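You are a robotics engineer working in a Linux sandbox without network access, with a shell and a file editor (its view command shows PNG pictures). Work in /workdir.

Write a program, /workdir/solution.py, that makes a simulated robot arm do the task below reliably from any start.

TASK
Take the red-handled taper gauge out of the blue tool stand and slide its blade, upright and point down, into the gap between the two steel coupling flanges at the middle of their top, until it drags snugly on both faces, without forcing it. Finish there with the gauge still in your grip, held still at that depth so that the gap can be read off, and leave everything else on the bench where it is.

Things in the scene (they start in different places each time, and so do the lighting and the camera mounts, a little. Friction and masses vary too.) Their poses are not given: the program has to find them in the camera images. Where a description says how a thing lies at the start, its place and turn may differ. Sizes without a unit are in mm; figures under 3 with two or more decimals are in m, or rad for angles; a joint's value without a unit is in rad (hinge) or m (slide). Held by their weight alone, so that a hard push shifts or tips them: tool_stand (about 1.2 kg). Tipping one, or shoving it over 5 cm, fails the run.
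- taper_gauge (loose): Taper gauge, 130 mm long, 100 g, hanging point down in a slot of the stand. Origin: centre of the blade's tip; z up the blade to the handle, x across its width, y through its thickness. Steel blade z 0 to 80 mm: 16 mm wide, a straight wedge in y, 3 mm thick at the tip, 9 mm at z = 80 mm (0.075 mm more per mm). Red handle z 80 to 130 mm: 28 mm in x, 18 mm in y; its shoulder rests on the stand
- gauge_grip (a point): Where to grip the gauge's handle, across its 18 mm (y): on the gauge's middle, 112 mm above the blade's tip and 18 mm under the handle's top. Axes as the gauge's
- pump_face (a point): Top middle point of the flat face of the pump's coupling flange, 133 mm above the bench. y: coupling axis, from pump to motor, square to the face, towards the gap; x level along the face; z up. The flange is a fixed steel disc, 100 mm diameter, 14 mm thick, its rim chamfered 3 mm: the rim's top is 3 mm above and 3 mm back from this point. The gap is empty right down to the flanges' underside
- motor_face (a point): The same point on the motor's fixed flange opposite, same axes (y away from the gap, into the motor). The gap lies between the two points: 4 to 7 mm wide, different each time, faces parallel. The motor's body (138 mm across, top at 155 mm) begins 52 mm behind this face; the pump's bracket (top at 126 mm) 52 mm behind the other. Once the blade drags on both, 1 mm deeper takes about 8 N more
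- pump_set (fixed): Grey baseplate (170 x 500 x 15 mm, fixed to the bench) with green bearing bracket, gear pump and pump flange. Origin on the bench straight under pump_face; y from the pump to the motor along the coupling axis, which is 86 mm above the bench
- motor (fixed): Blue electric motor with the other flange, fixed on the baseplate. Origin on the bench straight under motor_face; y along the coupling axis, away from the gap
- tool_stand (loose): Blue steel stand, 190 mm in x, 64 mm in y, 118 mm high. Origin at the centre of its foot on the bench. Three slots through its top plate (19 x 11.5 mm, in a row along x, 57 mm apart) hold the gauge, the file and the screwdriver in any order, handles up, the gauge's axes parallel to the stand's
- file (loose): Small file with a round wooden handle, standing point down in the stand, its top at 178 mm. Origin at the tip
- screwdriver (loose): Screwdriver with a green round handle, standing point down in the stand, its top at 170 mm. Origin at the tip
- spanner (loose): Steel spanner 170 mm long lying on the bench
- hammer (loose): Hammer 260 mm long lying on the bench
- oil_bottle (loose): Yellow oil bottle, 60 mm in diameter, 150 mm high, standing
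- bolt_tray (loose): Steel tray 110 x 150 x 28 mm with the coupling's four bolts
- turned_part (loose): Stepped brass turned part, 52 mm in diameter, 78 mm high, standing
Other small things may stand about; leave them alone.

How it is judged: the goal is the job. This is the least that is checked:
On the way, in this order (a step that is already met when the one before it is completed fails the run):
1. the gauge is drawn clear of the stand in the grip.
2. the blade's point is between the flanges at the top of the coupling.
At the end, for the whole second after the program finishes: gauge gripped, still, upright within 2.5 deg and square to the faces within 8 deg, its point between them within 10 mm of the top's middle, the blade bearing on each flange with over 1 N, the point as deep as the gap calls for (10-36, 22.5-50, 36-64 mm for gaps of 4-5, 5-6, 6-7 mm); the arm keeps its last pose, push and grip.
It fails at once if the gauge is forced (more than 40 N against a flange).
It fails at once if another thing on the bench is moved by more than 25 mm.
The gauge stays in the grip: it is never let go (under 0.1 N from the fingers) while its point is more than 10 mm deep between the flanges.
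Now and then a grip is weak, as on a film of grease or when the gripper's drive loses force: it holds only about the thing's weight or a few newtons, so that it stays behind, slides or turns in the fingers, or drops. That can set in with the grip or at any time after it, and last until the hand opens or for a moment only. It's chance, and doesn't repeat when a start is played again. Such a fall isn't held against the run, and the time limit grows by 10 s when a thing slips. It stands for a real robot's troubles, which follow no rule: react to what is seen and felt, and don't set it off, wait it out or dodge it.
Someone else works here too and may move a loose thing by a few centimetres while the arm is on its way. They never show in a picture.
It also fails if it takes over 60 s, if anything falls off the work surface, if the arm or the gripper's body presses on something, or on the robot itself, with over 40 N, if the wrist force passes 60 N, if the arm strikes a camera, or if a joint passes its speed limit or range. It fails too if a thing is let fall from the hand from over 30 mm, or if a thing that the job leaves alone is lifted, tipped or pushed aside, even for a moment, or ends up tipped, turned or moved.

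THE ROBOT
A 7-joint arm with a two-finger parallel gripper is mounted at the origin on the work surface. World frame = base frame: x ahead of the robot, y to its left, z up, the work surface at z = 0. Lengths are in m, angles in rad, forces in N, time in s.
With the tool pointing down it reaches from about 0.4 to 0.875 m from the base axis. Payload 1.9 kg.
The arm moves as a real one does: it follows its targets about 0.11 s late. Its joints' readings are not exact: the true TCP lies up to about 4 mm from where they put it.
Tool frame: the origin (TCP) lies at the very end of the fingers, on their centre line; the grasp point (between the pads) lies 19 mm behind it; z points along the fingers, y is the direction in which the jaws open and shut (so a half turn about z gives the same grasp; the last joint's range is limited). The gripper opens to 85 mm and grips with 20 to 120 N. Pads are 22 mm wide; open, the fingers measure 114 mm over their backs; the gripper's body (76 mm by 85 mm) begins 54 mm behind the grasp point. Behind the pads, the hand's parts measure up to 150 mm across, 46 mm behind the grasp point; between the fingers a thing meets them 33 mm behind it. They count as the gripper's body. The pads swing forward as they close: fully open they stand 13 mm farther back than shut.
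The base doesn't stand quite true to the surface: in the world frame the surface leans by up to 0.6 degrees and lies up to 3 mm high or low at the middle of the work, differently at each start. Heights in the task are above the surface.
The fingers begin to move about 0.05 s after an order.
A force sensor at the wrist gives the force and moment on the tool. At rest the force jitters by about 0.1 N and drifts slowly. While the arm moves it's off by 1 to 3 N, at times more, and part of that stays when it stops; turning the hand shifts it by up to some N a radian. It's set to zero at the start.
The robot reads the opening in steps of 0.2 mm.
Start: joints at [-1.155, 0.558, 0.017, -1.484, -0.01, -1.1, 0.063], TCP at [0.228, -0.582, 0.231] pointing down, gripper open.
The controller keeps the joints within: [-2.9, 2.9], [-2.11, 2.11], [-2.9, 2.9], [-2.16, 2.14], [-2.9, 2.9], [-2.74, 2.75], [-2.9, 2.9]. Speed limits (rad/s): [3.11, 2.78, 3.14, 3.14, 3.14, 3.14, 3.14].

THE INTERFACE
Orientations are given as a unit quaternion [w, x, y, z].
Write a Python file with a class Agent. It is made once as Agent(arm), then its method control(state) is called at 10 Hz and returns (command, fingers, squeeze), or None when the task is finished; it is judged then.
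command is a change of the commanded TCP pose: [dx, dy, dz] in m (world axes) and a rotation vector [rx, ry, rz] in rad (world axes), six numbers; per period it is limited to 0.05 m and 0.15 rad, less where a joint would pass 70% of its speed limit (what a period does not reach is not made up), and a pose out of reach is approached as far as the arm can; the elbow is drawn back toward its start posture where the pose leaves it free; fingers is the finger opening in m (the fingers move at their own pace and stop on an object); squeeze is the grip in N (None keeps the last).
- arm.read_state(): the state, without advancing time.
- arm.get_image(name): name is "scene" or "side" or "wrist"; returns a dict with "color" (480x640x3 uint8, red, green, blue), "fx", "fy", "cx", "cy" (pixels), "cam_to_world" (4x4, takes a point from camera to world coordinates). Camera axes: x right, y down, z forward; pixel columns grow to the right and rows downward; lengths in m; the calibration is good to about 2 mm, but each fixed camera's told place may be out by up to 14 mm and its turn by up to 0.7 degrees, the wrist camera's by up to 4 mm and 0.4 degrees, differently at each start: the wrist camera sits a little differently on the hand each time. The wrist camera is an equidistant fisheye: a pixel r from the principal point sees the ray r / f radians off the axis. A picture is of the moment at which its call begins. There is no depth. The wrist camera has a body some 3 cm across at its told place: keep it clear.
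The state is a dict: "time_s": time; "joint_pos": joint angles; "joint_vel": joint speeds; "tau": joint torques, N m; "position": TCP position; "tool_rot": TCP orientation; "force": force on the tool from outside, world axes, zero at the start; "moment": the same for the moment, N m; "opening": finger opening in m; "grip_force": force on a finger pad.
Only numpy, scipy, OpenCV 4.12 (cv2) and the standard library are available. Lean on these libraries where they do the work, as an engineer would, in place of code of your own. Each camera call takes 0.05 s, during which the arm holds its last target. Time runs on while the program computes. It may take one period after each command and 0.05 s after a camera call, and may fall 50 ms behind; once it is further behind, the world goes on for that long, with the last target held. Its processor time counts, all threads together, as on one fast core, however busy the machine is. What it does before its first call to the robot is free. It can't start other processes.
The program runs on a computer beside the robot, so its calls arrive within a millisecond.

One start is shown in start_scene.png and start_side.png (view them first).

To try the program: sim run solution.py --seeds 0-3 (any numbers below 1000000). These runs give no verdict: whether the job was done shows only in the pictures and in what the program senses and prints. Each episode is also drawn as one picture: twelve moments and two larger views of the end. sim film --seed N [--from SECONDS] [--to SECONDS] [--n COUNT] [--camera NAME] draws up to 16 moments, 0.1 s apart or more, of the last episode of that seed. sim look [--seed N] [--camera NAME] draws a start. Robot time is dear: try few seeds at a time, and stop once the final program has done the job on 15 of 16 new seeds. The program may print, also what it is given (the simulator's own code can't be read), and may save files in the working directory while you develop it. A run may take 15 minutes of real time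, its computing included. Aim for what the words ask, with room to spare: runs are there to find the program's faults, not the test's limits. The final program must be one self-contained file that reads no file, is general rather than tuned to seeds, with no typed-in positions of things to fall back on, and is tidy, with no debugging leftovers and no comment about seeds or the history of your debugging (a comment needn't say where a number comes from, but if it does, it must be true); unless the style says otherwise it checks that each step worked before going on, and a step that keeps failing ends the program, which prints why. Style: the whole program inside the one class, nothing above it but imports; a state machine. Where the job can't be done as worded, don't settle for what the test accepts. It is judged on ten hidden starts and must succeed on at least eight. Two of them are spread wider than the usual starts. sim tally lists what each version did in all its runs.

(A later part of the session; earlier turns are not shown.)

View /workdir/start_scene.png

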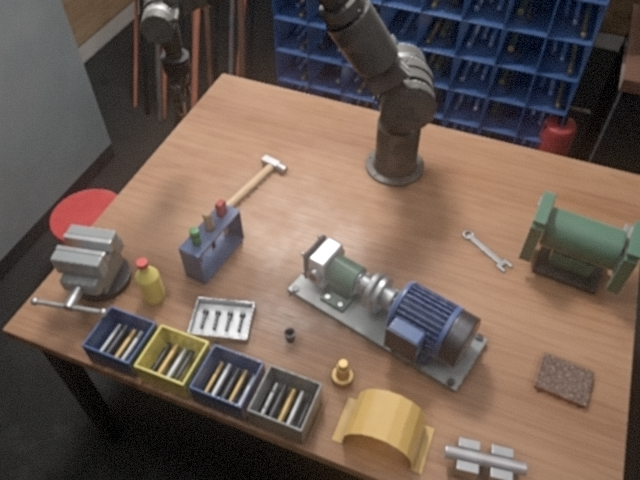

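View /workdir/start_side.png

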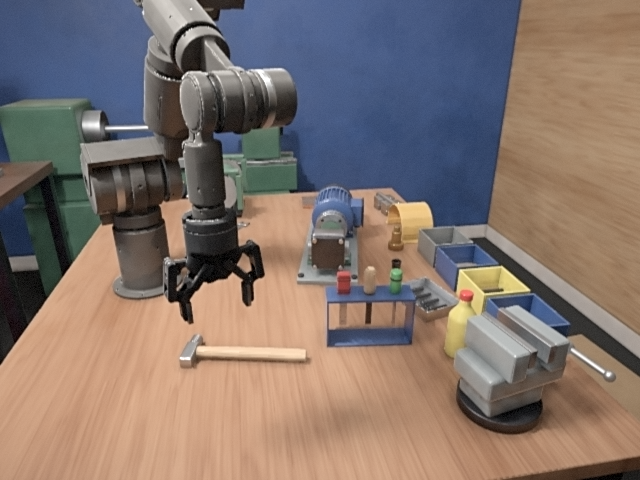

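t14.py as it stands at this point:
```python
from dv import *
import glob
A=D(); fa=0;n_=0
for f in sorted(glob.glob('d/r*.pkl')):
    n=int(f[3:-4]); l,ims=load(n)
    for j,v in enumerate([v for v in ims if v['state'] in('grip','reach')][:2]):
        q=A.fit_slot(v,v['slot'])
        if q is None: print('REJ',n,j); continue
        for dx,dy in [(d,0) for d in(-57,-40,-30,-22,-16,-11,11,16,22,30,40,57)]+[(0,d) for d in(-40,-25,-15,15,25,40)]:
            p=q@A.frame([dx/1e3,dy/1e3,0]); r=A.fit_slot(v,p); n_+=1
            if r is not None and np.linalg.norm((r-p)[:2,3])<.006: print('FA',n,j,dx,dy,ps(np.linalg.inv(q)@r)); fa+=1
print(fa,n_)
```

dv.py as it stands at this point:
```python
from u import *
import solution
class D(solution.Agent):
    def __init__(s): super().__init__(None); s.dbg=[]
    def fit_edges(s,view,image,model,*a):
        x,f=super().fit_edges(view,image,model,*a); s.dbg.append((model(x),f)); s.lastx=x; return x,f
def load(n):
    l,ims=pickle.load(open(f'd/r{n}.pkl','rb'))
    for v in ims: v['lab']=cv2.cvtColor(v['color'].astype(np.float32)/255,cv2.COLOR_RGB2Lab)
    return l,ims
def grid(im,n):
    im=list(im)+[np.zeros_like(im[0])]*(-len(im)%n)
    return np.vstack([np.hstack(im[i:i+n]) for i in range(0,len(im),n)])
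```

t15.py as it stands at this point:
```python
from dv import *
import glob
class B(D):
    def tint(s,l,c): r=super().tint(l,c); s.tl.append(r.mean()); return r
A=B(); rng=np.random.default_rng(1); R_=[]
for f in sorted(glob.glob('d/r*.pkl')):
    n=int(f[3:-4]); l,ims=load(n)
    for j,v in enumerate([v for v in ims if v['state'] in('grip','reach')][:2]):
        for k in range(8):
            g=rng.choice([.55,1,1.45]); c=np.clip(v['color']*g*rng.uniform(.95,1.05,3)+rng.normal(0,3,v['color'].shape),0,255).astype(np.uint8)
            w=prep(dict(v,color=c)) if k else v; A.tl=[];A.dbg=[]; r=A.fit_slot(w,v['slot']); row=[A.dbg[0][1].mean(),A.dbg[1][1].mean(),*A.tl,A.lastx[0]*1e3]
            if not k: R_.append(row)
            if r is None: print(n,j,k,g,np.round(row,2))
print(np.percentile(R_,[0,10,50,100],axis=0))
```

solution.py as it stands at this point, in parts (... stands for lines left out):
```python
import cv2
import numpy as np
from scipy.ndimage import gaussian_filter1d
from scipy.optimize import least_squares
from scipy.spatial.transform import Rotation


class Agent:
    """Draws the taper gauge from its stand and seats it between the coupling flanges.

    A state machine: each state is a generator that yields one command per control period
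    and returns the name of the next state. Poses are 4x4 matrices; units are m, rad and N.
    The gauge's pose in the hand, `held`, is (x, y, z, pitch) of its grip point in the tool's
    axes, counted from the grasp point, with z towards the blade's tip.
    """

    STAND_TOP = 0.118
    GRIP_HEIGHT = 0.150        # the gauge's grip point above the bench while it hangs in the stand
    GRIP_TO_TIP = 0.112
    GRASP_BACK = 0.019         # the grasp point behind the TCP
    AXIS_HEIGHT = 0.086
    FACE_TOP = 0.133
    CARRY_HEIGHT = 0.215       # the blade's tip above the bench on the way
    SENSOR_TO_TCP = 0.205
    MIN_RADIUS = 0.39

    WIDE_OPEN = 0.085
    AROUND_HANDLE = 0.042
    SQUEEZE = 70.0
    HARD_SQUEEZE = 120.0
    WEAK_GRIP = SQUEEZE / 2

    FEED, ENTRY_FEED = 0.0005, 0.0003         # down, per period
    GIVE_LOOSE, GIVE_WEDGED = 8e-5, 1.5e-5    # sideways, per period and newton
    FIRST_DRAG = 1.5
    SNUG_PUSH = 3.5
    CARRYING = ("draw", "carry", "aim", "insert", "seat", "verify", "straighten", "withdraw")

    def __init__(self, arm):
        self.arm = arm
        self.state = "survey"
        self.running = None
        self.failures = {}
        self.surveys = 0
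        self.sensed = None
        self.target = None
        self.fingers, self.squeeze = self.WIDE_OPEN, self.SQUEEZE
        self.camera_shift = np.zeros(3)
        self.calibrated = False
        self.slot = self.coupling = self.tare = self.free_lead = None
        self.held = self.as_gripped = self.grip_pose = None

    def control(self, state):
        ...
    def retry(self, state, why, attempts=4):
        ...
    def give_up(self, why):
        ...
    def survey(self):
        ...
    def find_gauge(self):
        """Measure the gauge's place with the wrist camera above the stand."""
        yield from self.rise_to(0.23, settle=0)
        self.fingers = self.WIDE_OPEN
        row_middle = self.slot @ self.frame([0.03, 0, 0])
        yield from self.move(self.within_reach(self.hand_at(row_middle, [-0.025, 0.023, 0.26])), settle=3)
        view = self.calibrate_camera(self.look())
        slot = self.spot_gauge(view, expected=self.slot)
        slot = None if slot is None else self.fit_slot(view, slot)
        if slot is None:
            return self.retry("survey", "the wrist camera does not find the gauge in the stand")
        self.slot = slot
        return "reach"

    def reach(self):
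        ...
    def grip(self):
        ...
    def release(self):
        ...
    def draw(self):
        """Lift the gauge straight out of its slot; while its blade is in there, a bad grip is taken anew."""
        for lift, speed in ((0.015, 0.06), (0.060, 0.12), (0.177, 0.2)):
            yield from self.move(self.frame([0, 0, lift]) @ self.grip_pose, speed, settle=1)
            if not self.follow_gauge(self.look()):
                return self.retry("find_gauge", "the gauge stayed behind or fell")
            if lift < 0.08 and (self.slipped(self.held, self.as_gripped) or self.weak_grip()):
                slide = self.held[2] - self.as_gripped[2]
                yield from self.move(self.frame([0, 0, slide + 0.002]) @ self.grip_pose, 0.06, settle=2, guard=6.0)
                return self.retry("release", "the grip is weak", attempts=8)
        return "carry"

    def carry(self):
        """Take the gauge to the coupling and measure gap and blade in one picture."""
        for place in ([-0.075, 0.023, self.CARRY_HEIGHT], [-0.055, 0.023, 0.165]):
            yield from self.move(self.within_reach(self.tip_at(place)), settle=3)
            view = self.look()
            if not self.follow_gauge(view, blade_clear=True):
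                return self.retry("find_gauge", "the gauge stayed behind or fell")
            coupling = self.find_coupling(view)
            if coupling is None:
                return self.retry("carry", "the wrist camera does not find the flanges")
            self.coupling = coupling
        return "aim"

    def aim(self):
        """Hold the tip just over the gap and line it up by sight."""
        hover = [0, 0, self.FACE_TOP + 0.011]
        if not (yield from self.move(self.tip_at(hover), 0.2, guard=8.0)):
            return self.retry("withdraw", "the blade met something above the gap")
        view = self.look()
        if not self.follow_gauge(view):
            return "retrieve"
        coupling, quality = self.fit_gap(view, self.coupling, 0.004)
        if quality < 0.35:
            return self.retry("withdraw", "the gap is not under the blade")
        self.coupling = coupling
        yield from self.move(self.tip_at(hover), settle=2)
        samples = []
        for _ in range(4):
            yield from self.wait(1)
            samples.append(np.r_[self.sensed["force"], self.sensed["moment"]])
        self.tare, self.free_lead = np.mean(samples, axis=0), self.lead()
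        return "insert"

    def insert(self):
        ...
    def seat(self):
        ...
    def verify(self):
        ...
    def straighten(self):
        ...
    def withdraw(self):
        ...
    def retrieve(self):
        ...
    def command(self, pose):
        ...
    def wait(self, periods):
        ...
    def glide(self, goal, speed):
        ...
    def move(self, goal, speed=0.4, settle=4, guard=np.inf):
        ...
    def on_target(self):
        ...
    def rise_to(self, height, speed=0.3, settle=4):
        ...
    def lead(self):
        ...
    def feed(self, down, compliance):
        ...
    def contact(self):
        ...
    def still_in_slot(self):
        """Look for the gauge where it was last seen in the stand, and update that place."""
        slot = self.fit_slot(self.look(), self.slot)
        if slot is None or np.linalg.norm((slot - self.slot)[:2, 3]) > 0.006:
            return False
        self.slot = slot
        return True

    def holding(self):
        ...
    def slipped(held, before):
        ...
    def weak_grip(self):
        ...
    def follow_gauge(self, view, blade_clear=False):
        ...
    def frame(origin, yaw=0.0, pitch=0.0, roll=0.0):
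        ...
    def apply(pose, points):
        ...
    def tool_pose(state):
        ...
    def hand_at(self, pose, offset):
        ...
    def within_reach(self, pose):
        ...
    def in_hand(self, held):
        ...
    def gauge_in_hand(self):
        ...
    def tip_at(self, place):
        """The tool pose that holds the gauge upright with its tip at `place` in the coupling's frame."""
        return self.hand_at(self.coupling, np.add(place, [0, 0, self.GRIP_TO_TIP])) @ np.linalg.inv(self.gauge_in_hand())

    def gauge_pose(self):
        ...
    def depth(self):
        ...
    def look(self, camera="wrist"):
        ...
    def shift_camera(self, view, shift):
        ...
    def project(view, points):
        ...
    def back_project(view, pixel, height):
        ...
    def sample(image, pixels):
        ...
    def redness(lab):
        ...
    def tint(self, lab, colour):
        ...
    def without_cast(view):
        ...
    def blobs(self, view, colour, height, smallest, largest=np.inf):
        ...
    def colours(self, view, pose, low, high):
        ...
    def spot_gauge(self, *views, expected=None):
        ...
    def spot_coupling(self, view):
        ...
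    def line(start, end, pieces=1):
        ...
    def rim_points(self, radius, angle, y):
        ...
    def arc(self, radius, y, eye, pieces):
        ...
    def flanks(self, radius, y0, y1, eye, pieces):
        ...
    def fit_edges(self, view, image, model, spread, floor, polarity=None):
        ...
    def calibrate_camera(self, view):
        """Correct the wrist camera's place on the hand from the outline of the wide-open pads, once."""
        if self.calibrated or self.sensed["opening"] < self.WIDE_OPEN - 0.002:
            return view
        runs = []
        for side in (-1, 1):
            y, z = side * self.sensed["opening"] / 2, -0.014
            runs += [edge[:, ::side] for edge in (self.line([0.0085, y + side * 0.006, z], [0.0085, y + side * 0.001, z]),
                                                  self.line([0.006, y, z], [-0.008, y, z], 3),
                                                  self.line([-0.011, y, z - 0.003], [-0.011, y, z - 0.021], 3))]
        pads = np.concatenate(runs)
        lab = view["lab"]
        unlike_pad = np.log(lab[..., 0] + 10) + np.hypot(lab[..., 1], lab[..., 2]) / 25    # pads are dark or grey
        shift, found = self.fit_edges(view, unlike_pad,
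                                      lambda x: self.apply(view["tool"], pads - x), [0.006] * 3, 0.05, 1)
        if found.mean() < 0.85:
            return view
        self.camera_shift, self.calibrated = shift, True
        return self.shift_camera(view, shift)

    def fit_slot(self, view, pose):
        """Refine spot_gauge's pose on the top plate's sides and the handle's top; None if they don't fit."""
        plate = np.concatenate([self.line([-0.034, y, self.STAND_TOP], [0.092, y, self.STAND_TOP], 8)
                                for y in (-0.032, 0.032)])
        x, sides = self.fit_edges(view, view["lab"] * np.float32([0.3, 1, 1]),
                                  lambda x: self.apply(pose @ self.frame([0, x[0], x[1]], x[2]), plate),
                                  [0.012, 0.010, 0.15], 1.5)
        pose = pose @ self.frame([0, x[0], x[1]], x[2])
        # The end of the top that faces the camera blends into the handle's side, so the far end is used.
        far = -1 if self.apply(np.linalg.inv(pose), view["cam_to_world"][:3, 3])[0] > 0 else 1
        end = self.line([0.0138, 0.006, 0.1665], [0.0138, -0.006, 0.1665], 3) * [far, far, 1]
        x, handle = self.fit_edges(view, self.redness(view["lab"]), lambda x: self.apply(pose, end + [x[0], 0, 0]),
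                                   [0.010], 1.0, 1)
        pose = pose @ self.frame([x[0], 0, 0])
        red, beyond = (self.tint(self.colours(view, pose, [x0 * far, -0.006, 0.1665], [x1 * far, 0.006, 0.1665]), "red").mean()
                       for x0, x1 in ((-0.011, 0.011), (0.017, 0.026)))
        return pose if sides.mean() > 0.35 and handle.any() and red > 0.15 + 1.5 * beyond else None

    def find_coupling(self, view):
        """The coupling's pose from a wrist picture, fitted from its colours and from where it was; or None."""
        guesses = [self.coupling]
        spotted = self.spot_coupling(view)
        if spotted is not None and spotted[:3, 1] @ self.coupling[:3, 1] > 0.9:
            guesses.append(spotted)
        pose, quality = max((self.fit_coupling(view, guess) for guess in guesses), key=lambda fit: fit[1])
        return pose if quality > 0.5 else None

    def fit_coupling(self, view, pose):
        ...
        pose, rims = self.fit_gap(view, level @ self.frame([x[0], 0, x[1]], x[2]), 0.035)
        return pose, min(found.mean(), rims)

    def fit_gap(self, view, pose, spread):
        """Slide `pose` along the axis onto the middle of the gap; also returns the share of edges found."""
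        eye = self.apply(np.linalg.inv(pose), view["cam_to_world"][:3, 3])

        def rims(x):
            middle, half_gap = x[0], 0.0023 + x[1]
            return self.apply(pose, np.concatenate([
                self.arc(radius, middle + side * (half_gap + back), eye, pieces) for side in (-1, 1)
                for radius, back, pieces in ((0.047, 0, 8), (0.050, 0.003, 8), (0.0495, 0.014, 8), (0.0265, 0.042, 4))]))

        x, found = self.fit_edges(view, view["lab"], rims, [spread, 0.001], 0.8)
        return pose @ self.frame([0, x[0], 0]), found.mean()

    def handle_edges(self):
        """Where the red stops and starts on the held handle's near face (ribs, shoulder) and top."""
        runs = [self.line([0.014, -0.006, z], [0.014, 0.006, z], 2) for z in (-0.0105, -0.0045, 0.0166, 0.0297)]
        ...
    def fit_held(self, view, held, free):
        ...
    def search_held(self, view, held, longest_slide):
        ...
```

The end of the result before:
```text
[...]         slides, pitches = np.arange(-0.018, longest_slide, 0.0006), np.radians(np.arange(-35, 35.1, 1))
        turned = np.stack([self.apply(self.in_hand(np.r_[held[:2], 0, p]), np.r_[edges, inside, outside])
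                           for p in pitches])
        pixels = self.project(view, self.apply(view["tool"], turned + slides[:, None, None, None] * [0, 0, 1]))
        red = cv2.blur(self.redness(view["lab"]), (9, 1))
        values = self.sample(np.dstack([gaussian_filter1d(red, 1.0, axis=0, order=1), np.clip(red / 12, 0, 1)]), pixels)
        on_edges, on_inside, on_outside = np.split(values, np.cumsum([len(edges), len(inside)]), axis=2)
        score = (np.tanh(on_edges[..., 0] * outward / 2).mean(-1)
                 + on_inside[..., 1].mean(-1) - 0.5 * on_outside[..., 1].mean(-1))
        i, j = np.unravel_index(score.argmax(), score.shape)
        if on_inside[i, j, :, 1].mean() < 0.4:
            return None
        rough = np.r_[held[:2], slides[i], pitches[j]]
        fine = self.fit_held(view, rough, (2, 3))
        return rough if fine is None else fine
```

```bash
cd /workdir; python3 - <<'E'
s=open('solution.py').read()
def rep(a,b):
    global s
    assert a in s, a
    s=s.replace(a,b)
def between(a,b,new):
    global s
    i=s.index(a); j=s.index(b,i); s=s[:i]+new+s[j:]
between("        red, beyond = (","    def find_coupling",'''        red, beyond = (self.colours(view, pose, [x0 * far, -0.006, 0.1665], [x1 * far, 0.006, 0.1665])
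                       for x0, x1 in ((0.001, 0.011), (0.017, 0.026)))
        red_ends_here = self.tint(red, "red").mean() > 0.2 + 1.5 * self.tint(beyond, "red").mean()
        return pose if sides.mean() > least_share and handle.any() and red_ends_here else None

''')
rep("def fit_slot(self, view, pose):","def fit_slot(self, view, pose, least_share=0.6):")
rep("self.fit_slot(self.look(), self.slot)","self.fit_slot(self.look(), self.slot, least_share=0.35)    # the fingers hide part of the plate")
rep("quality > 0.5","quality > 0.4"); rep("quality < 0.35","quality < 0.3")
rep("        for lift, speed in ((0.015, 0.06), (0.060, 0.12), (0.177, 0.2)):","        full_lift = self.CARRY_HEIGHT - (self.GRIP_HEIGHT - self.GRIP_TO_TIP)\n        for lift, speed in ((0.015, 0.06), (0.060, 0.12), (full_lift, 0.2)):")
rep("if lift < 0.08 and","if lift < full_lift and")
between("            runs += [edge[:, ::side]","        pads =",'''            edges = (self.line([0.0085, y + side * 0.006, z], [0.0085, y + side * 0.001, z]),
                     self.line([0.006, y, z], [-0.008, y, z], 3),
                     self.line([-0.011, y, z - 0.003], [-0.011, y, z - 0.021], 3))
            runs += [edge[:, ::side] for edge in edges]
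''')
rep('''        shift, found = self.fit_edges(view, unlike_pad,
                                      lambda x: self.apply(view["tool"], pads - x), [0.006] * 3, 0.05, 1)''','''        shift, found = self.fit_edges(view, unlike_pad, lambda x: self.apply(view["tool"], pads - x),
                                      [0.006] * 3, 0.05, 1)''')
between("        def rims(x):","        x, found = self.fit_edges(view, view[\"lab\"], rims",'''        def rims(x):
            middle, half_gap = x[0], 0.0023 + x[1]
            arcs = [self.arc(radius, middle + side * (half_gap + back), eye, pieces)
                    for side in (-1, 1) for radius, back, pieces in self.FLANGE_CIRCLES]
            return self.apply(pose, np.concatenate(arcs))

''')
between("    STAND_TOP = 0.118","    def __init__",'''    # Geometry
    STAND_TOP = 0.118
    GRIP_HEIGHT = 0.150        # the gauge's grip point above the bench while it hangs in the stand
    GRIP_TO_TIP = 0.112
    AXIS_HEIGHT = 0.086
    FACE_TOP = 0.133
    # Face, chamfer, back of the rim and end of the hub: radius, distance behind the face, runs of points.
    FLANGE_CIRCLES = ((0.047, 0.0, 8), (0.050, 0.003, 8), (0.0495, 0.014, 8), (0.0265, 0.042, 4))

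    # Arm and hand
    GRASP_BACK = 0.019         # the grasp point behind the TCP
    SENSOR_TO_TCP = 0.205
    CAMERA_ASIDE = 0.023       # the wrist camera's offset along the jaws
    MIN_RADIUS = 0.39
    CARRY_HEIGHT = 0.215       # the blade's tip above the bench on the way
    WIDE_OPEN = 0.085
    AROUND_HANDLE = 0.042
    SQUEEZE = 70.0
    HARD_SQUEEZE = 120.0
    WEAK_GRIP = SQUEEZE / 2

    # Feeding the blade in
    FEED, ENTRY_FEED = 0.0005, 0.0003         # down, per period
    GIVE_LOOSE, GIVE_WEDGED = 8e-5, 1.5e-5    # sideways, per period and newton
    FIRST_DRAG = 1.5                          # push at which the steady feed stops
    SNUG_PUSH = 3.5

    CARRYING = ("draw", "carry", "aim", "insert", "seat", "verify", "straighten", "withdraw")

''')
rep("        yield from self.move(self.within_reach(self.hand_at(row_middle, [-0.025, 0.023, 0.26])), settle=3)","        lookout = self.hand_at(row_middle, [-0.025, self.CAMERA_ASIDE, 0.26])\n        yield from self.move(self.within_reach(lookout), settle=3)")
rep("([-0.075, 0.023, self.CARRY_HEIGHT], [-0.055, 0.023, 0.165])","([-0.075, self.CAMERA_ASIDE, self.CARRY_HEIGHT], [-0.055, self.CAMERA_ASIDE, 0.165])")
rep('''    and returns the name of the next state. Poses are 4x4 matrices; units are m, rad and N.
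''','''    and returns the name of the next state.

        survey > find_gauge > reach > grip > draw > carry > aim > insert > seat > verify

    release, straighten, withdraw and retrieve put a failed step right.

    Poses are 4x4 matrices; units are m, rad and N. `slot` is the bench pose under the hanging
    gauge and `coupling` the bench pose under the middle of the gap, y along the coupling axis.
''')
rep('''        return self.hand_at(self.coupling, np.add(place, [0, 0, self.GRIP_TO_TIP])) @ np.linalg.inv(self.gauge_in_hand())''','''        gauge = self.hand_at(self.coupling, np.add(place, [0, 0, self.GRIP_TO_TIP]))
        return gauge @ np.linalg.inv(self.gauge_in_hand())''')
open('solution.py','w').write(s)
E
sed -i "s/A.fit_slot(\([vw]\),\(v\['slot'\]\|p\))/A.fit_slot(\1,\2,.35)/g" t14.py t15.py; python3 t15.py; python3 t14.py; awk 'length>120{print FILENAME":"FNR}' solution.py; sed -n '/def move/,/# Pictures/p' solution.py
python3 - <<'E'
from dv import *
A=D(); o=[]
for n in (19,21,23,25,26,27,28,29,30):
    l,ims=load(n); a=[v for v in ims if v['state']=='reach'][1]; b=[v for v in ims if v['state']=='grip'][0]; c=[v for v in ims if v['state']=='draw'][1]
    p=A.fit_slot(a,a['slot'],.3); r=[]
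    for v in (b,c):
        plate=np.concatenate([A.line([-.034,y,.118],[.034,y,.118],4) for y in(-.032,.032)])
        x,_=A.fit_edges(v,v['lab']*np.float32([.3,1,1]),lambda x:A.apply(p@A.frame([0,x[0],x[1]]),plate),[.006,.004],1.5); r.append(round(x[0]*1e3,1))
    o.append(r)
print(np.array(o).T)
E
```

```text
27 1 4 0.55 [0.75 0.67 0.15 0.   0.14]
27 1 5 1.45 [0.81 1.   0.2  0.02 0.28]
27 1 6 1.45 [0.81 0.67 0.   0.   0.51]
9 1 1 0.55 [0.81 1.   0.17 0.   0.38]
9 1 2 1.45 [0.88 1.   0.08 0.03 0.57]
9 1 3 0.55 [0.75 1.   0.19 0.   0.06]
9 1 7 1.45 [0.81 1.   0.06 0.07 0.57]
[[ 0.625  0.667  0.618  0.    -2.466]
 [ 0.625  0.667  0.981  0.    -1.823]
 [ 0.812  1.     1.     0.    -0.378]
 [ 1.     1.     1.     0.236  1.23 ]]
FA 12 0 -57 0 [-61.56  -0.08  -0.52   0.  ]
FA 18 1 11 0 [10.33  0.01  0.08  0.12]
FA 19 1 11 0 [10.33  0.01  0.08  0.12]
3 900
    def move(self, goal, speed=0.4, settle=4, guard=np.inf):
        """Go to `goal` and rest there `settle` periods; False if a force over `guard` stopped the arm."""
        force = self.sensed["force"]
        for _ in range(2):
            for pose in self.glide(goal, speed) + [goal] * settle:
                yield self.command(pose)
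                if np.linalg.norm(self.sensed["force"] - force) > guard:
                    yield self.command(self.tool_pose(self.sensed))
                    return False
            if settle < 3 or self.on_target():
                break
            yield from self.wait(5)
            if self.on_target():
                break
            self.target = self.tool_pose(self.sensed)    # the controller dropped what it could not reach
        return True

    def on_target(self):
        error = np.linalg.inv(self.target) @ self.tool_pose(self.sensed)
        return np.linalg.norm(error[:3, 3]) < 0.0035 and Rotation.from_matrix(error[:3, :3]).magnitude() < 0.012

    def rise_to(self, height, speed=0.3, settle=4):
        if height > self.target[2, 3]:
            yield from self.move(self.frame([0, 0, height - self.target[2, 3]]) @ self.target, speed, settle)

    def lead(self):
        """How far the arm's target is ahead of the tool, across the gap."""
        return (self.target[:3, 3] - self.sensed["position"]) @ self.coupling[:3, 1]

    def feed(self, down, compliance):
        """One small step down the gap, yielding `compliance` m/N to the force across it.

        The joints stick and then jump, so once the target is a little ahead of the tool it only creeps.
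        """
        side = self.contact()[1]
        give = 0.0
        if abs(side) > 0.15:
            full = compliance * abs(side)
            room = 0.0001 + min(3 * full, 0.0008) - np.sign(side) * (self.lead() - self.free_lead)
            give = np.sign(side) * min(np.clip(room, 0.15 * full, full), 0.0003)
        return self.command(self.frame(give * self.coupling[:3, 1] - [0, 0, down]) @ self.target)

    def contact(self):
        """The flanges' force on the blade: (upward, across the gap); the latter from the quieter moment."""
        wrench = np.r_[self.sensed["force"], self.sensed["moment"]] - self.tare
        lever = self.sensed["position"][2] + self.SENSOR_TO_TCP - self.FACE_TOP
        return wrench[2], wrench[3:] @ self.coupling[:3, 0] / lever

    def still_in_slot(self):
        """Look for the gauge where it was last seen in the stand, and update that place."""
        slot = self.fit_slot(self.look(), self.slot, least_share=0.35)    # the fingers hide part of the plate
        if slot is None or np.linalg.norm((slot - self.slot)[:2, 3]) > 0.006:
            return False
        self.slot = slot
        return True

    def holding(self):
        return 0.014 < self.sensed["opening"] < 0.022

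    @staticmethod
    def slipped(held, before):
        return abs(held[2] - before[2]) > 0.0015 or abs(held[3] - before[3]) > np.radians(1.5)

    def weak_grip(self):
        return self.sensed["grip_force"] < self.WEAK_GRIP

    def follow_gauge(self, view, blade_clear=False):
        """Update the gauge's pose in the hand, gripping harder if it slips; False if it is gone."""
        if not self.holding():
            return False
        held = self.fit_held(view, self.held, (2, 3))
        if held is None or self.slipped(held, self.held):
            held = self.search_held(view, self.held, 0.036)
        if held is None:
            return True
        if self.slipped(held, self.held):
            print(f"{self.sensed['time_s']:.1f} s: the gauge slipped in the fingers")
            self.squeeze = self.HARD_SQUEEZE
        self.held = held
        if blade_clear:
            held = self.fit_held(view, held, (0, 1, 2, 3) if self.slipped(held, self.as_gripped) else (1, 2, 3))
            self.held = self.held if held is None else held
        return True

    # Poses

    @staticmethod
    def frame(origin, yaw=0.0, pitch=0.0, roll=0.0):
        pose = np.eye(4)
        pose[:3, :3] = Rotation.from_euler("ZYX", [yaw, pitch, roll]).as_matrix()
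        pose[:3, 3] = origin
        return pose

    @staticmethod
    def apply(pose, points):
        return np.asarray(points) @ pose[:3, :3].T + pose[:3, 3]

    @staticmethod
    def tool_pose(state):
        pose = np.eye(4)
        pose[:3, :3] = Rotation.from_quat(np.roll(state["tool_rot"], -1)).as_matrix()
        pose[:3, 3] = state["position"]
        return pose

    def hand_at(self, pose, offset):
        """The tool pointing down at `offset` from `pose` or from its half turn.

        Of the two, the one facing away from the base keeps the last joint mid-range; near a tie the
        hand keeps the way it faces.
        """
        preferred = pose[:2, 3] / np.linalg.norm(pose[:2, 3]) + 0.4 * self.target[:2, 0]
        half_turn = self.frame([0, 0, 0], np.pi if pose[:2, 0] @ preferred < 0 else 0.0)
        return pose @ half_turn @ self.frame(offset, roll=np.pi)

    def within_reach(self, pose):
        outward = np.r_[pose[:2, 3], 0]
        return self.frame(outward * max(self.MIN_RADIUS / np.linalg.norm(outward) - 1, 0)) @ pose

    def in_hand(self, held):
        return self.frame(held[:3] - [0, 0, self.GRASP_BACK], pitch=held[3])

    def gauge_in_hand(self):
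        """The gauge's pose on the tool; it hung upright when gripped, so pitch counts from then."""
        return self.in_hand(self.held - [0, 0, 0, self.as_gripped[3]])

    def tip_at(self, place):
        """The tool pose that holds the gauge upright with its tip at `place` in the coupling's frame."""
        gauge = self.hand_at(self.coupling, np.add(place, [0, 0, self.GRIP_TO_TIP]))
        return gauge @ np.linalg.inv(self.gauge_in_hand())

    def gauge_pose(self):
        return self.tool_pose(self.sensed) @ self.gauge_in_hand()

    def depth(self):
        return self.coupling[2, 3] + self.FACE_TOP - self.apply(self.gauge_pose(), [0, 0, self.GRIP_TO_TIP])[2]

    # Pictures
[[-0.  -0.   0.1  0.   0.1 -0.1  0.  -0.   0. ]
 [ 0.  -1.   0.2  0.   0.2  0.5 -0.1 -0.4  0. ]]
```

```bash
cd /workdir; python3 - <<'E'
s=open('solution.py').read()
def between(a,b,new):
    global s
    i=s.index(a); j=s.index(b,i); s=s[:i]+new+s[j:]
between("        red, beyond = (","    def find_coupling",'''        patches = (self.colours(view, pose, [x0 * far, -0.006, 0.1665], [x1 * far, 0.006, 0.1665])
                   for x0, x1 in ((0.001, 0.011), (0.017, 0.026)))
        red, beyond = (self.redness(patch.mean(axis=0)) for patch in patches)
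        return pose if sides.mean() > least_share and handle.any() and red > max(2.0, 2 * beyond) else None

''')
open('solution.py','w').write(s)
E
sed -i 's/def tint(s,l,c): r=super().tint(l,c); s.tl.append(r.mean()); return r/def redness(s,l):\n        r=super().redness(l)\n        if np.ndim(r)==0: s.tl.append(r)\n        return r/' t15.py; python3 t15.py; python3 t14.py; python3 t13.py | grep -E "^find|^\{"; cat solution.py devtail.py inj.py | sed "s/XXX/tilt/" > dev_tilt.py; sim run dev_tilt.py --seeds 41 | grep -v drawn
```

```text
27 1 6 1.45 [  0.81   0.67  -1.28 -10.5    0.51]
9 1 2 1.45 [ 0.88  1.    1.99 -0.23  0.57]
9 1 7 1.45 [0.81 1.   1.76 1.68 0.57]
[[  0.625   0.667   9.626 -18.38   -2.466]
 [  0.625   0.667  15.226 -14.634  -1.823]
 [  0.812   1.     22.291  -7.23   -0.378]
 [  1.      1.     28.932   8.556   1.23 ]]
FA 12 0 -57 0 [-61.56  -0.08  -0.52   0.  ]
FA 13 0 -57 0 [-61.07  -0.06  -0.19   0.04]
FA 14 0 -57 0 [-62.11  -0.02  -0.04   0.01]
FA 17 0 -57 0 [-61.02  -0.15  -0.35   0.1 ]
FA 18 1 11 0 [10.33  0.01  0.08  0.12]
FA 19 1 11 0 [10.33  0.01  0.08  0.12]
FA 23 0 -57 0 [-62.04  -0.01  -0.03   0.  ]
FA 26 0 -57 0 [-59.64   0.21  -2.07  -0.48]
FA 29 0 -57 0 [-61.11  -0.07  -0.41   0.  ]
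FA 30 0 -57 0 [-59.7   -0.03  -1.26  -0.13]
10 900
find 10 1.45 False [  -0.09    0.06   -0.44 -179.96]
{'find': [1, 156], 'reach': [29, 200], 'held': [7, 242]}
seed 41: stopped at 60.00 s: out of time (60.0 s)
  peaks (forces smoothed over 0.04 s; joint_speed as a share of its limit): {'wrist_N': 13.41, 'joint_speed': 0.18}
  printed:
      [0.0] survey  [] gf 0
      [0.5] find_gauge  [100] gf 0
      [2.4] reach  [100, 100] gf 0
      [4.7] grip  [100, 100, 81, 66] gf 0
      [5.4] draw [ 1.8  0.  -0.3 -0. ] [94, 94] gf 69
       truth [ 0.7 -0.  14.7] 6.9
    10.1 s: the gauge slipped in the fingers
      [10.1] carry [ 1.8  0.  11.6  6.5] [29, 82] gf 117
      [13.4] aim [-0.1  0.9 15.3  6.9] [82, 100, 90, 67, 97, 75, 100, 100, 87, 66, 90, 66] gf 117
        gap 5.5  corr 0.8
      [15.3] insert [-0.1  0.9 15.4  7.2] [100, 62] gf 117
      [29.6] seat [-0.1  0.9 15.4  7.2] [] gf 118
      [31.1] verify [-0.1  0.9 15.4  7.1] [100, 100, 100] gf 118
    32.5 s: the gauge leans; going to straighten
      [32.5] straighten [-0.1  0.9 15.3  7.1] [100] gf 118
      [33.9] insert [-0.1  0.9 15.4  7.1] [100] gf 117
      [38.4] seat [-0.1  0.9 15.4  7.1] [] gf 119
      [38.8] verify [-0.1  0.9 15.3  7.1] [100] gf 119
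    42.9 s: the blade bears on one face only; going to withdraw
      [42.9] withdraw [-0.1  0.9 15.3  7.1] [] gf 118
      [44.8] carry [-0.1  0.9 15.3  7.1] [] gf 118
      [46.7] aim [-0.1  0.8 15.4  6.9] [100, 100, 100, 69, 100, 73, 100, 100, 95, 75, 97, 75] gf 118
        gap 5.5  corr 0.8
      [48.6] insert [-0.1  0.8 15.4  7.2] [100, 64] gf 118
    /workdir/d/r31.pkl cam [-3.5 -0.5  2.1] C [575.  98.   1.] min grip 117.3
1 run
```

```bash
cd /workdir; sed -i 's/red > max(2.0, 2 \* beyond)/red > max(4.0, 2 * beyond)/' solution.py; python3 t14.py; python3 - <<'E'
from dv import *
np.set_printoptions(precision=2)
l,ims=load(31); C=ims[-1]['coupling']
for i,x in enumerate(l):
    st=x['st']
    if 32.3<st['time_s']<41 or (16<st['time_s']<32 and i%8==0): print(x['state'][:4],round(st['time_s'],2),np.round(x['contact'],1),((st['position']-C[:3,3])@C[:3,:3]*1e3).round(2),((x['target'][:3,3]-C[:3,3])@C[:3,:3]*1e3).round(2),(np.degrees(R.from_matrix(toolT(st)[:3,:3]@x['target'][:3,:3].T).as_rotvec())@C[:3,:3]),(st['force']@C[:3,:3]).round(1),st['joint_pos'][[0,2,4]].round(4)*1e3)
E
```

```text
FA 12 0 -57 0 [-61.56  -0.08  -0.52   0.  ]
FA 18 1 11 0 [10.33  0.01  0.08  0.12]
FA 19 1 11 0 [10.33  0.01  0.08  0.12]
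FA 30 0 -57 0 [-59.7   -0.03  -1.26  -0.13]
4 936
inse 16.55 [0.2 0.1] [  1.8    1.09 249.44] [  0.02   1.36 246.31] [ 0.01 -0.3  -0.01] [-0.2 -0.4 -0.5] [191.5  51.2 -19.5]
inse 17.35 [0.2 0.1] [  0.07   1.02 245.26] [  0.02   1.36 243.71] [-0.  -0.1 -0. ] [-0.5 -0.6 -0.5] [196.3  43.8 -15.9]
inse 18.15 [0.5 0.1] [  0.03   1.02 242.83] [  0.02   1.36 241.31] [-0.  -0.1 -0. ] [-0.  -0.3 -0.2] [199.8  38.4 -13.3]
inse 18.95 [-0.1  0. ] [  0.02   1.02 240.43] [  0.02   1.36 238.91] [-0.  -0.1 -0. ] [ 0.2 -0.4 -0.8] [202.4  34.3 -11.3]
inse 19.75 [-0.   0.1] [  0.03   1.01 237.84] [  0.02   1.36 235.91] [-0.  -0.1 -0. ] [-0.  -0.4 -0.7] [204.3  31.1  -9.8]
inse 20.55 [0.1 0.1] [  0.02   1.01 233.82] [  0.02   1.36 231.91] [-0.  -0.1 -0. ] [ 0.  -0.5 -0.5] [206.   28.6  -8.6]
inse 21.35 [0.  0.1] [  0.02   1.01 229.83] [  0.02   1.36 227.91] [-0.  -0.1 -0. ] [-0.3 -0.3 -0.6] [207.3  26.5  -7.7]
inse 22.15 [-0.2  0. ] [  0.02   1.02 225.83] [  0.02   1.36 223.91] [-0.  -0.1 -0. ] [ 0.2 -0.5 -0.8] [208.3  24.9  -6.9]
inse 22.95 [0. 0.] [  0.02   1.01 221.83] [  0.02   1.36 219.91] [-0.  -0.1 -0. ] [ 0.  -0.7 -0.6] [209.2  23.5  -6.3]
inse 23.75 [0.4 0.1] [  0.02   1.02 217.83] [  0.02   1.36 215.91] [-0.  -0.1 -0. ] [ 0.2 -0.5 -0.3] [209.9  22.4  -5.8]
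inse 24.55 [0.1 0.2] [  0.02   1.06 213.83] [  0.02   1.41 211.91] [-0.  -0.1 -0. ] [-0.4  0.1 -0.5] [210.6  21.5  -5.3]
inse 25.35 [0.2 0.3] [  0.02   1.2  209.83] [  0.02   1.59 207.91] [-0.  -0.1 -0. ] [ 0.3 -0.  -0.4] [211.3  20.6  -5. ]
inse 26.15 [0.1 0.2] [  0.02   1.35 205.83] [  0.02   1.74 203.91] [-0.   -0.1  -0.01] [-0.1 -0.4 -0.5] [212.   19.9  -4.7]
inse 26.95 [-0.1  0.3] [  0.03   1.48 201.83] [  0.02   1.88 199.91] [-0.   -0.1   0.02] [-0.1 -0.  -0.7] [212.7  19.3  -4.4]
inse 27.75 [0.  0.4] [  0.04   1.62 197.84] [  0.02   2.13 195.91] [-0.02 -0.1   0.04] [-0.  -0.4 -0.6] [213.4  18.7  -4.4]
inse 28.55 [-0.1 -0.8] [  0.     1.95 193.79] [  0.02   2.05 191.91] [ 0.04 -0.1  -0.02] [-0.  -1.3 -0.8] [213.6  18.3  -3. ]
inse 29.35 [ 1.  -2.3] [  0.01   1.95 189.87] [  0.02   1.66 187.91] [ 0.02 -0.1  -0.01] [-0.1 -3.1  0.5] [214.3  17.5  -3.1]
seat 30.2 [3.  0.9] [  0.01   1.78 188.87] [  0.02   1.69 187.56] [ 0.02 -0.1  -0.  ] [0.4 0.3 2.5] [214.3  17.1  -3. ]
seat 31.05 [4.4 0.8] [  0.06   1.78 188.19] [  0.02   1.8  187.31] [ 0.02 -0.09  0.03] [-0.6  0.4  3.9] [214.4  17.1  -3. ]
veri 31.9 [4.4 0.8] [  0.06   1.78 188.19] [  0.02   1.89 187.31] [ 0.02 -0.09  0.03] [-0.6  0.3  3.8] [214.3  17.1  -3. ]
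veri 32.4 [4.7 0.8] [  0.05   1.78 188.19] [  0.02   1.95 187.31] [ 0.02 -0.09  0.03] [-0.4  0.5  4.2] [214.3  17.1  -3. ]
stra 32.5 [4.5 0.8] [  0.06   1.78 188.19] [  0.02   1.95 187.83] [ 0.02 -0.09  0.03] [-0.9  0.4  3.9] [214.3  17.1  -3. ]
stra 32.65 [4.7 0.8] [  0.06   1.78 188.19] [  0.02   1.95 189.13] [ 0.02 -0.09  0.03] [-0.7  0.3  4.1] [214.3  17.1  -3. ]
stra 32.75 [4.6 0.8] [  0.06   1.78 188.19] [  0.02   1.95 190.81] [ 0.02 -0.09  0.03] [-0.6  0.3  4. ] [214.3  17.1  -3. ]
stra 32.85 [4.7 0.9] [  0.05   1.78 188.19] [  0.02   1.95 192.5 ] [ 0.02 -0.09 -0.  ] [-0.6  0.4  4.1] [214.3  17.1  -3. ]
stra 32.95 [0.7 0.9] [ -0.27   1.78 188.22] [  0.02   1.95 193.79] [ 0.01 -0.03 -0.  ] [3.4 0.3 0.1] [214.3  17.1  -3. ]
stra 33.05 [-0.7  1.6] [ -1.88   1.72 188.98] [  0.02   1.95 194.31] [0.   0.22 0.  ] [ 1.9  1.4 -1.3] [214.4  17.1  -2.9]
stra 33.15 [-0.5  2. ] [ -3.33   1.64 190.89] [  0.02   1.95 194.31] [-0.01  0.37  0.  ] [-0.   1.7 -1.1] [214.4  17.1  -2.9]
stra 33.25 [-0.5  1.6] [ -3.59   1.61 192.35] [  0.02   1.95 194.31] [-0.01  0.33 -0.03] [-0.7  1.2 -1.1] [214.4  17.1  -2.9]
stra 33.35 [-0.5  0.8] [ -2.49   1.63 193.56] [ -0.42   1.95 194.33] [-0.01  0.41 -0.03] [-0.1 -0.  -1.1] [214.3  17.1  -3. ]
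stra 33.5 [-0.4  0.2] [ -1.22   1.67 194.52] [ -1.51   1.95 194.38] [-0.    0.82 -0.03] [ 0.1 -0.3 -0.9] [214.3  17.1  -3. ]
stra 33.6 [-0.6  0.1] [ -0.21   1.71 195.94] [ -2.92   1.95 194.45] [ 0.01  1.28 -0.03] [-0.9 -0.7 -1.2] [214.3  17.1  -3. ]
stra 33.7 [-1.1  5.6] [  2.69   1.16 197.65] [ -4.34   1.96 194.52] [ 0.03  1.   -0.11] [-0.2  6.1 -1.7] [214.5  15.5  -2.7]
stra 33.8 [-0.2  9.9] [  0.99   0.69 197.56] [  0.99   0.69 197.56] [0. 0. 0.] [ 1.5  9.8 -0.8] [215.8  13.2  -2.6]
inse 33.9 [-0.9 11.1] [ -0.28   0.53 198.82] [  0.99   0.99 197.56] [-0.04 -0.47  0.05] [ 0.2 10.7 -1.4] [217.6  11.   -2.5]
inse 34.0 [-1.8 10.8] [ -0.49   0.51 199.17] [  0.99   1.29 197.56] [-0.04 -0.41  0.05] [ 0.7 10.6 -2.4] [217.6  11.   -2.5]
inse 34.1 [-1.8 10.3] [ -0.31   0.49 200.03] [  0.99   1.59 197.56] [-0.05 -0.35  0.05] [-0.4 10.  -2.4] [217.6  11.   -2.5]
inse 34.2 [-1.9 10.3] [ -0.28   0.49 200.14] [  0.99   1.73 197.56] [-0.05 -0.34  0.05] [-0.7 10.4 -2.5] [217.6  11.   -2.5]
inse 34.3 [-2.3 10.2] [ -0.28   0.49 200.16] [  0.99   1.86 197.56] [-0.05 -0.34  0.05] [-0.7 10.1 -2.9] [217.6  11.   -2.5]
inse 34.4 [-2.4 10.2] [ -0.28   0.49 200.16] [  0.99   1.98 197.56] [-0.05 -0.34  0.05] [-0.3 10.1 -3. ] [217.6  11.   -2.5]
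inse 34.5 [-2.3 10.2] [ -0.28   0.49 200.17] [  0.99   2.1  197.56] [-0.05 -0.34  0.05] [-0.7 10.3 -2.8] [217.6  11.   -2.5]
inse 34.6 [-2.2 10.3] [ -0.28   0.49 200.17] [  0.99   2.22 197.56] [-0.05 -0.34  0.05] [-0.7 10.1 -2.8] [217.6  11.   -2.5]
inse 34.7 [-2.5 10.2] [ -0.27   0.49 200.17] [  0.99   2.35 197.56] [-0.05 -0.34  0.05] [-0.8 10.  -3. ] [217.6  11.   -2.5]
inse 34.8 [-2.2 10.2] [ -0.28   0.49 200.17] [  0.99   2.47 197.56] [-0.05 -0.34  0.05] [-0.6 10.  -2.8] [217.6  11.   -2.5]
inse 34.9 [-2.6 10.2] [ -0.28   0.49 200.17] [  0.99   2.59 197.56] [-0.05 -0.34  0.05] [-0.5 10.  -3.1] [217.6  11.   -2.5]
inse 35.0 [-2.1 10.2] [ -0.28   0.49 200.17] [  0.99   2.71 197.56] [-0.05 -0.34  0.05] [-0.4 10.2 -2.7] [217.6  11.   -2.5]
inse 35.1 [-2.6 10.2] [ -0.28   0.49 200.17] [  0.99   2.84 197.56] [-0.05 -0.34  0.05] [-0.7 10.3 -3.2] [217.6  11.   -2.5]
inse 35.2 [-2.5 10.2] [ -0.28   0.49 200.17] [  0.99   2.96 197.56] [-0.05 -0.34  0.05] [-0.4  9.9 -3.1] [217.6  11.   -2.5]
inse 35.3 [-2.4 10.3] [ -0.28   0.49 200.17] [  0.99   3.08 197.56] [-0.05 -0.34  0.02] [-0.6 10.1 -3. ] [217.6  11.   -2.5]
inse 35.4 [-2.3 10.3] [ -0.28   0.49 200.17] [  0.99   3.21 197.56] [-0.05 -0.34  0.02] [-0.6 10.  -2.9] [217.6  11.   -2.5]
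inse 35.5 [-2.1 10.3] [ -0.27   0.5  200.17] [  0.99   3.33 197.56] [-0.05 -0.34  0.02] [-0.4 10.1 -2.7] [217.6  11.   -2.5]
inse 35.6 [-2.6 10.4] [ -0.27   0.5  200.17] [  0.99   3.45 197.56] [-0.05 -0.34 -0.01] [-0.4 10.1 -3.1] [217.6  11.   -2.5]
inse 35.7 [-1.7  8.1] [ -0.27   0.71 200.18] [  0.99   3.55 197.56] [-0.06 -0.34  0.01] [-0.4  7.8 -2.3] [218.   10.9  -2.6]
inse 35.8 [-1.2  6.9] [ -0.27   0.86 200.19] [  0.99   3.63 197.06] [-0.07 -0.34  0.  ] [-0.6  6.4 -1.7] [218.3  10.9  -2.7]
inse 35.9 [-1.5  6.5] [ -0.27   0.9  200.19] [  0.99   3.71 196.56] [-0.07 -0.34  0.  ] [-0.5  6.1 -2. ] [218.4  10.9  -2.7]
inse 36.0 [-1.2  6.1] [ -0.27   0.95 200.19] [  0.99   3.78 196.06] [-0.07 -0.34  0.01] [-0.8  5.6 -1.8] [218.5  10.9  -2.7]
inse 36.1 [-1.2  5.7] [ -0.27   1.   200.19] [  0.99   3.85 195.56] [-0.07 -0.34  0.02] [-0.5  5.3 -1.8] [218.6  10.9  -2.7]
inse 36.2 [-1.5  5.3] [ -0.27   1.04 200.19] [  0.99   3.92 195.06] [-0.07 -0.34  0.02] [-0.3  5.  -2.1] [218.7  10.9  -2.8]
inse 36.3 [-1.2  5. ] [ -0.27   1.08 200.2 ] [  0.99   3.98 194.56] [-0.07 -0.34 -0.  ] [-0.5  4.8 -1.8] [218.8  10.9  -2.8]
inse 36.4 [1.2 4.8] [ -0.3    1.13 199.9 ] [  0.99   4.03 194.06] [-0.08 -0.32  0.  ] [-0.1  4.2  0.6] [218.9  10.9  -2.8]
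inse 36.5 [1.4 5.2] [ -0.47   1.2  199.07] [  0.99   4.1  193.56] [-0.09 -0.23  0.01] [0.2 4.8 0.8] [219.5  10.4  -2.8]
inse 36.6 [0.7 4.3] [ -0.34   1.34 197.42] [  0.99   4.15 193.06] [-0.13 -0.16 -0.  ] [-0.1  4.2  0.1] [220.6   9.4  -2.8]
inse 36.7 [0.6 3.5] [ -0.14   1.48 196.3 ] [  0.99   4.19 192.56] [-0.15 -0.13  0.02] [-0.7  3.4  0.1] [221.4   8.9  -2.8]
inse 36.8 [0.1 2.2] [  0.1    1.69 195.08] [  0.99   4.22 192.06] [-0.17 -0.1   0.01] [-0.1  1.9 -0.5] [222.2   8.4  -2.9]
inse 36.9 [0.4 1.1] [  0.3    1.86 193.98] [  0.99   4.23 191.56] [-0.19 -0.07  0.03] [ 0.1  0.3 -0.2] [222.9   7.9  -3. ]
inse 37.0 [-0.3  0.1] [  0.54   2.01 193.2 ] [  0.99   4.23 191.06] [-0.2  -0.06  0.04] [-0.5 -0.4 -0.8] [223.4   7.7  -3. ]
inse 37.1 [ 0.2 -0.5] [  0.81   2.18 192.68] [  0.99   4.19 190.56] [-0.2  -0.08  0.06] [-0.1 -0.9 -0.4] [223.7   7.7  -3. ]
inse 37.2 [ 0.5 -3.6] [  0.98   2.43 192.26] [  0.99   3.9  190.06] [-0.15 -0.09  0.03] [-0.4 -4.3 -0.1] [223.7   7.6  -2.1]
inse 37.3 [ 1.1 -5. ] [  1.21   2.52 191.89] [  0.99   3.6  189.56] [-0.14 -0.12  0.01] [-0.5 -5.7  0.5] [223.7   7.5  -1.7]
inse 37.4 [ 0.8 -4.9] [  1.46   2.52 191.51] [  0.99   3.3  189.06] [-0.13 -0.14  0.  ] [-0.4 -5.4  0.2] [223.7   7.5  -1.6]
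inse 37.5 [ 0.9 -4.6] [  1.73   2.43 191.13] [  0.99   3.   188.56] [-0.11 -0.18 -0.06] [-0.5 -5.5  0.3] [223.7   6.8  -0.6]
inse 37.6 [ 1.1 -5.1] [  1.98   2.44 190.76] [  0.99   2.7  188.06] [-0.1  -0.21 -0.07] [-0.5 -6.3  0.5] [223.7   6.7  -0.4]
inse 37.7 [ 1.1 -5.3] [  2.23   2.45 190.4 ] [  0.99   2.4  187.56] [-0.1  -0.23 -0.07] [-0.9 -6.4  0.5] [223.7   6.7  -0.4]
inse 37.8 [ 1.3 -5.5] [  2.49   2.46 190.05] [  0.99   2.1  187.06] [-0.09 -0.26 -0.07] [-1.  -6.3  0.7] [223.7   6.7  -0.5]
inse 37.9 [ 1.5 -5.7] [  2.74   2.46 189.71] [  0.99   1.91 186.56] [-0.09 -0.28 -0.07] [-0.9 -6.4  0.9] [223.7   6.7  -0.5]
inse 38.0 [ 1.8 -5.9] [  2.98   2.47 189.37] [  0.99   1.84 186.06] [-0.09 -0.3  -0.04] [-1.2 -6.4  1.3] [223.7   6.7  -0.5]
inse 38.1 [ 2.2 -6.1] [  3.21   2.48 189.04] [  0.99   1.76 185.56] [-0.09 -0.32 -0.02] [-1.5 -6.8  1.7] [223.7   6.7  -0.5]
inse 38.2 [ 3.1 -6.2] [  3.44   2.48 188.72] [  0.99   1.69 185.56] [-0.09 -0.34 -0.01] [-1.3 -6.8  2.5] [223.7   6.7  -0.5]
inse 38.3 [ 3.4 -6.3] [  3.61   2.49 188.44] [  0.99   1.61 185.56] [-0.08 -0.36  0.  ] [-1.1 -7.3  2.9] [223.7   6.7  -0.5]
seat 38.4 [ 3.7 -6.4] [  3.65   2.49 188.37] [  0.99   1.6  185.56] [-0.08 -0.36  0.01] [-1.8 -7.2  3.2] [223.7   6.6  -0.5]
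seat 38.5 [ 4.1 -6.4] [  3.65   2.49 188.38] [  0.99   1.58 185.56] [-0.08 -0.36  0.02] [-1.6 -7.4  3.6] [223.7   6.6  -0.5]
seat 38.6 [ 3.4 -6.4] [  3.65   2.49 188.37] [  0.99   1.57 185.56] [-0.08 -0.36  0.02] [-1.5 -7.4  2.8] [223.7   6.6  -0.5]
seat 38.7 [ 3.7 -6.4] [  3.65   2.49 188.37] [  0.99   1.55 185.56] [-0.08 -0.36  0.02] [-1.5 -7.2  3.2] [223.7   6.6  -0.5]
veri 38.8 [ 3.4 -6.4] [  3.66   2.49 188.37] [  0.99   1.54 185.56] [-0.08 -0.36  0.02] [-1.9 -7.2  2.9] [223.7   6.7  -0.5]
veri 38.95 [ 3.5 -6.4] [  3.66   2.49 188.37] [  0.99   1.53 185.56] [-0.08 -0.36  0.03] [-1.9 -7.1  3. ] [223.7   6.6  -0.5]
veri 39.05 [ 3.5 -6.4] [  3.65   2.49 188.37] [  0.99   1.51 185.56] [-0.08 -0.36  0.03] [-1.7 -7.4  3. ] [223.7   6.7  -0.5]
veri 39.15 [ 3.8 -6.4] [  3.65   2.49 188.37] [  0.99   1.5  185.56] [-0.08 -0.36  0.03] [-1.6 -7.4  3.3] [223.7   6.6  -0.5]
veri 39.25 [ 3.6 -6.4] [  3.66   2.49 188.37] [  0.99   1.48 185.56] [-0.08 -0.36  0.03] [-1.7 -7.5  3. ] [223.7   6.7  -0.5]
veri 39.35 [ 3.6 -6.4] [  3.65   2.49 188.37] [  0.99   1.47 185.56] [-0.08 -0.36  0.03] [-1.6 -7.4  3. ] [223.7   6.7  -0.5]
veri 39.45 [ 2.5 -4.2] [  3.64   2.41 188.38] [  0.99   1.46 185.56] [-0.08 -0.36  0.03] [-1.5 -4.9  2. ] [223.7   6.4  -0.4]
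veri 39.55 [ 2.  -3.1] [  3.62   2.32 188.38] [  0.99   1.45 185.56] [-0.08 -0.36  0.05] [-1.3 -3.6  1.5] [223.7   6.2  -0.3]
veri 39.65 [ 3.3 -5.5] [  3.69   2.4  188.35] [  0.99   1.44 185.56] [-0.06 -0.38  0.06] [-2.  -6.6  2.8] [223.7   6.1   0.2]
veri 39.75 [ 3.1 -5.5] [  3.69   2.41 188.36] [  0.99   1.43 185.56] [-0.06 -0.38  0.06] [-1.8 -6.4  2.5] [223.7   6.1   0.2]
veri 39.85 [ 3.  -5.6] [  3.69   2.41 188.35] [  0.99   1.41 185.56] [-0.06 -0.38  0.06] [-2.  -6.3  2.5] [223.7   6.1   0.2]
veri 39.95 [ 3.  -5.5] [  3.69   2.41 188.35] [  0.99   1.4  185.56] [-0.06 -0.38  0.06] [-1.9 -6.4  2.4] [223.7   6.1   0.2]
veri 40.05 [ 3.1 -5.6] [  3.69   2.41 188.36] [  0.99   1.39 185.56] [-0.06 -0.38  0.06] [-1.9 -6.4  2.6] [223.7   6.1   0.2]
veri 40.15 [ 3.  -5.5] [  3.69   2.41 188.36] [  0.99   1.38 185.56] [-0.06 -0.38  0.06] [-2.  -6.4  2.5] [223.7   6.1   0.2]
veri 40.25 [ 3.  -5.6] [  3.69   2.4  188.36] [  0.99   1.36 185.56] [-0.06 -0.38  0.06] [-1.9 -6.3  2.4] [223.7   6.1   0.2]
veri 40.35 [ 3.2 -5.6] [  3.7    2.41 188.36] [  0.99   1.35 185.56] [-0.06 -0.38  0.06] [-1.9 -6.4  2.7] [223.7   6.1   0.2]
veri 40.45 [ 2.6 -5.6] [  3.69   2.41 188.36] [  0.99   1.34 185.56] [-0.06 -0.38  0.06] [-1.8 -6.4  2.1] [223.7   6.1   0.2]
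veri 40.55 [ 2.8 -5.6] [  3.69   2.41 188.35] [  0.99   1.33 185.56] [-0.06 -0.38  0.06] [-1.9 -6.1  2.2] [223.7   6.1   0.2]
veri 40.65 [ 3.  -5.6] [  3.69   2.41 188.35] [  0.99   1.31 185.56] [-0.06 -0.38  0.06] [-1.9 -6.2  2.4] [223.7   6.1   0.2]
veri 40.75 [ 2.9 -5.6] [  3.69   2.41 188.36] [  0.99   1.3  185.56] [-0.06 -0.38  0.06] [-2.  -6.3  2.4] [223.7   6.1   0.2]
veri 40.85 [ 3.1 -5.6] [  3.69   2.41 188.36] [  0.99   1.29 185.56] [-0.06 -0.38  0.06] [-2.  -6.5  2.6] [223.7   6.1   0.2]
veri 40.95 [ 3.2 -5.6] [  3.69   2.41 188.36] [  0.99   1.28 185.56] [-0.06 -0.38  0.06] [-2.  -6.5  2.6] [223.7   6.1   0.2]
```

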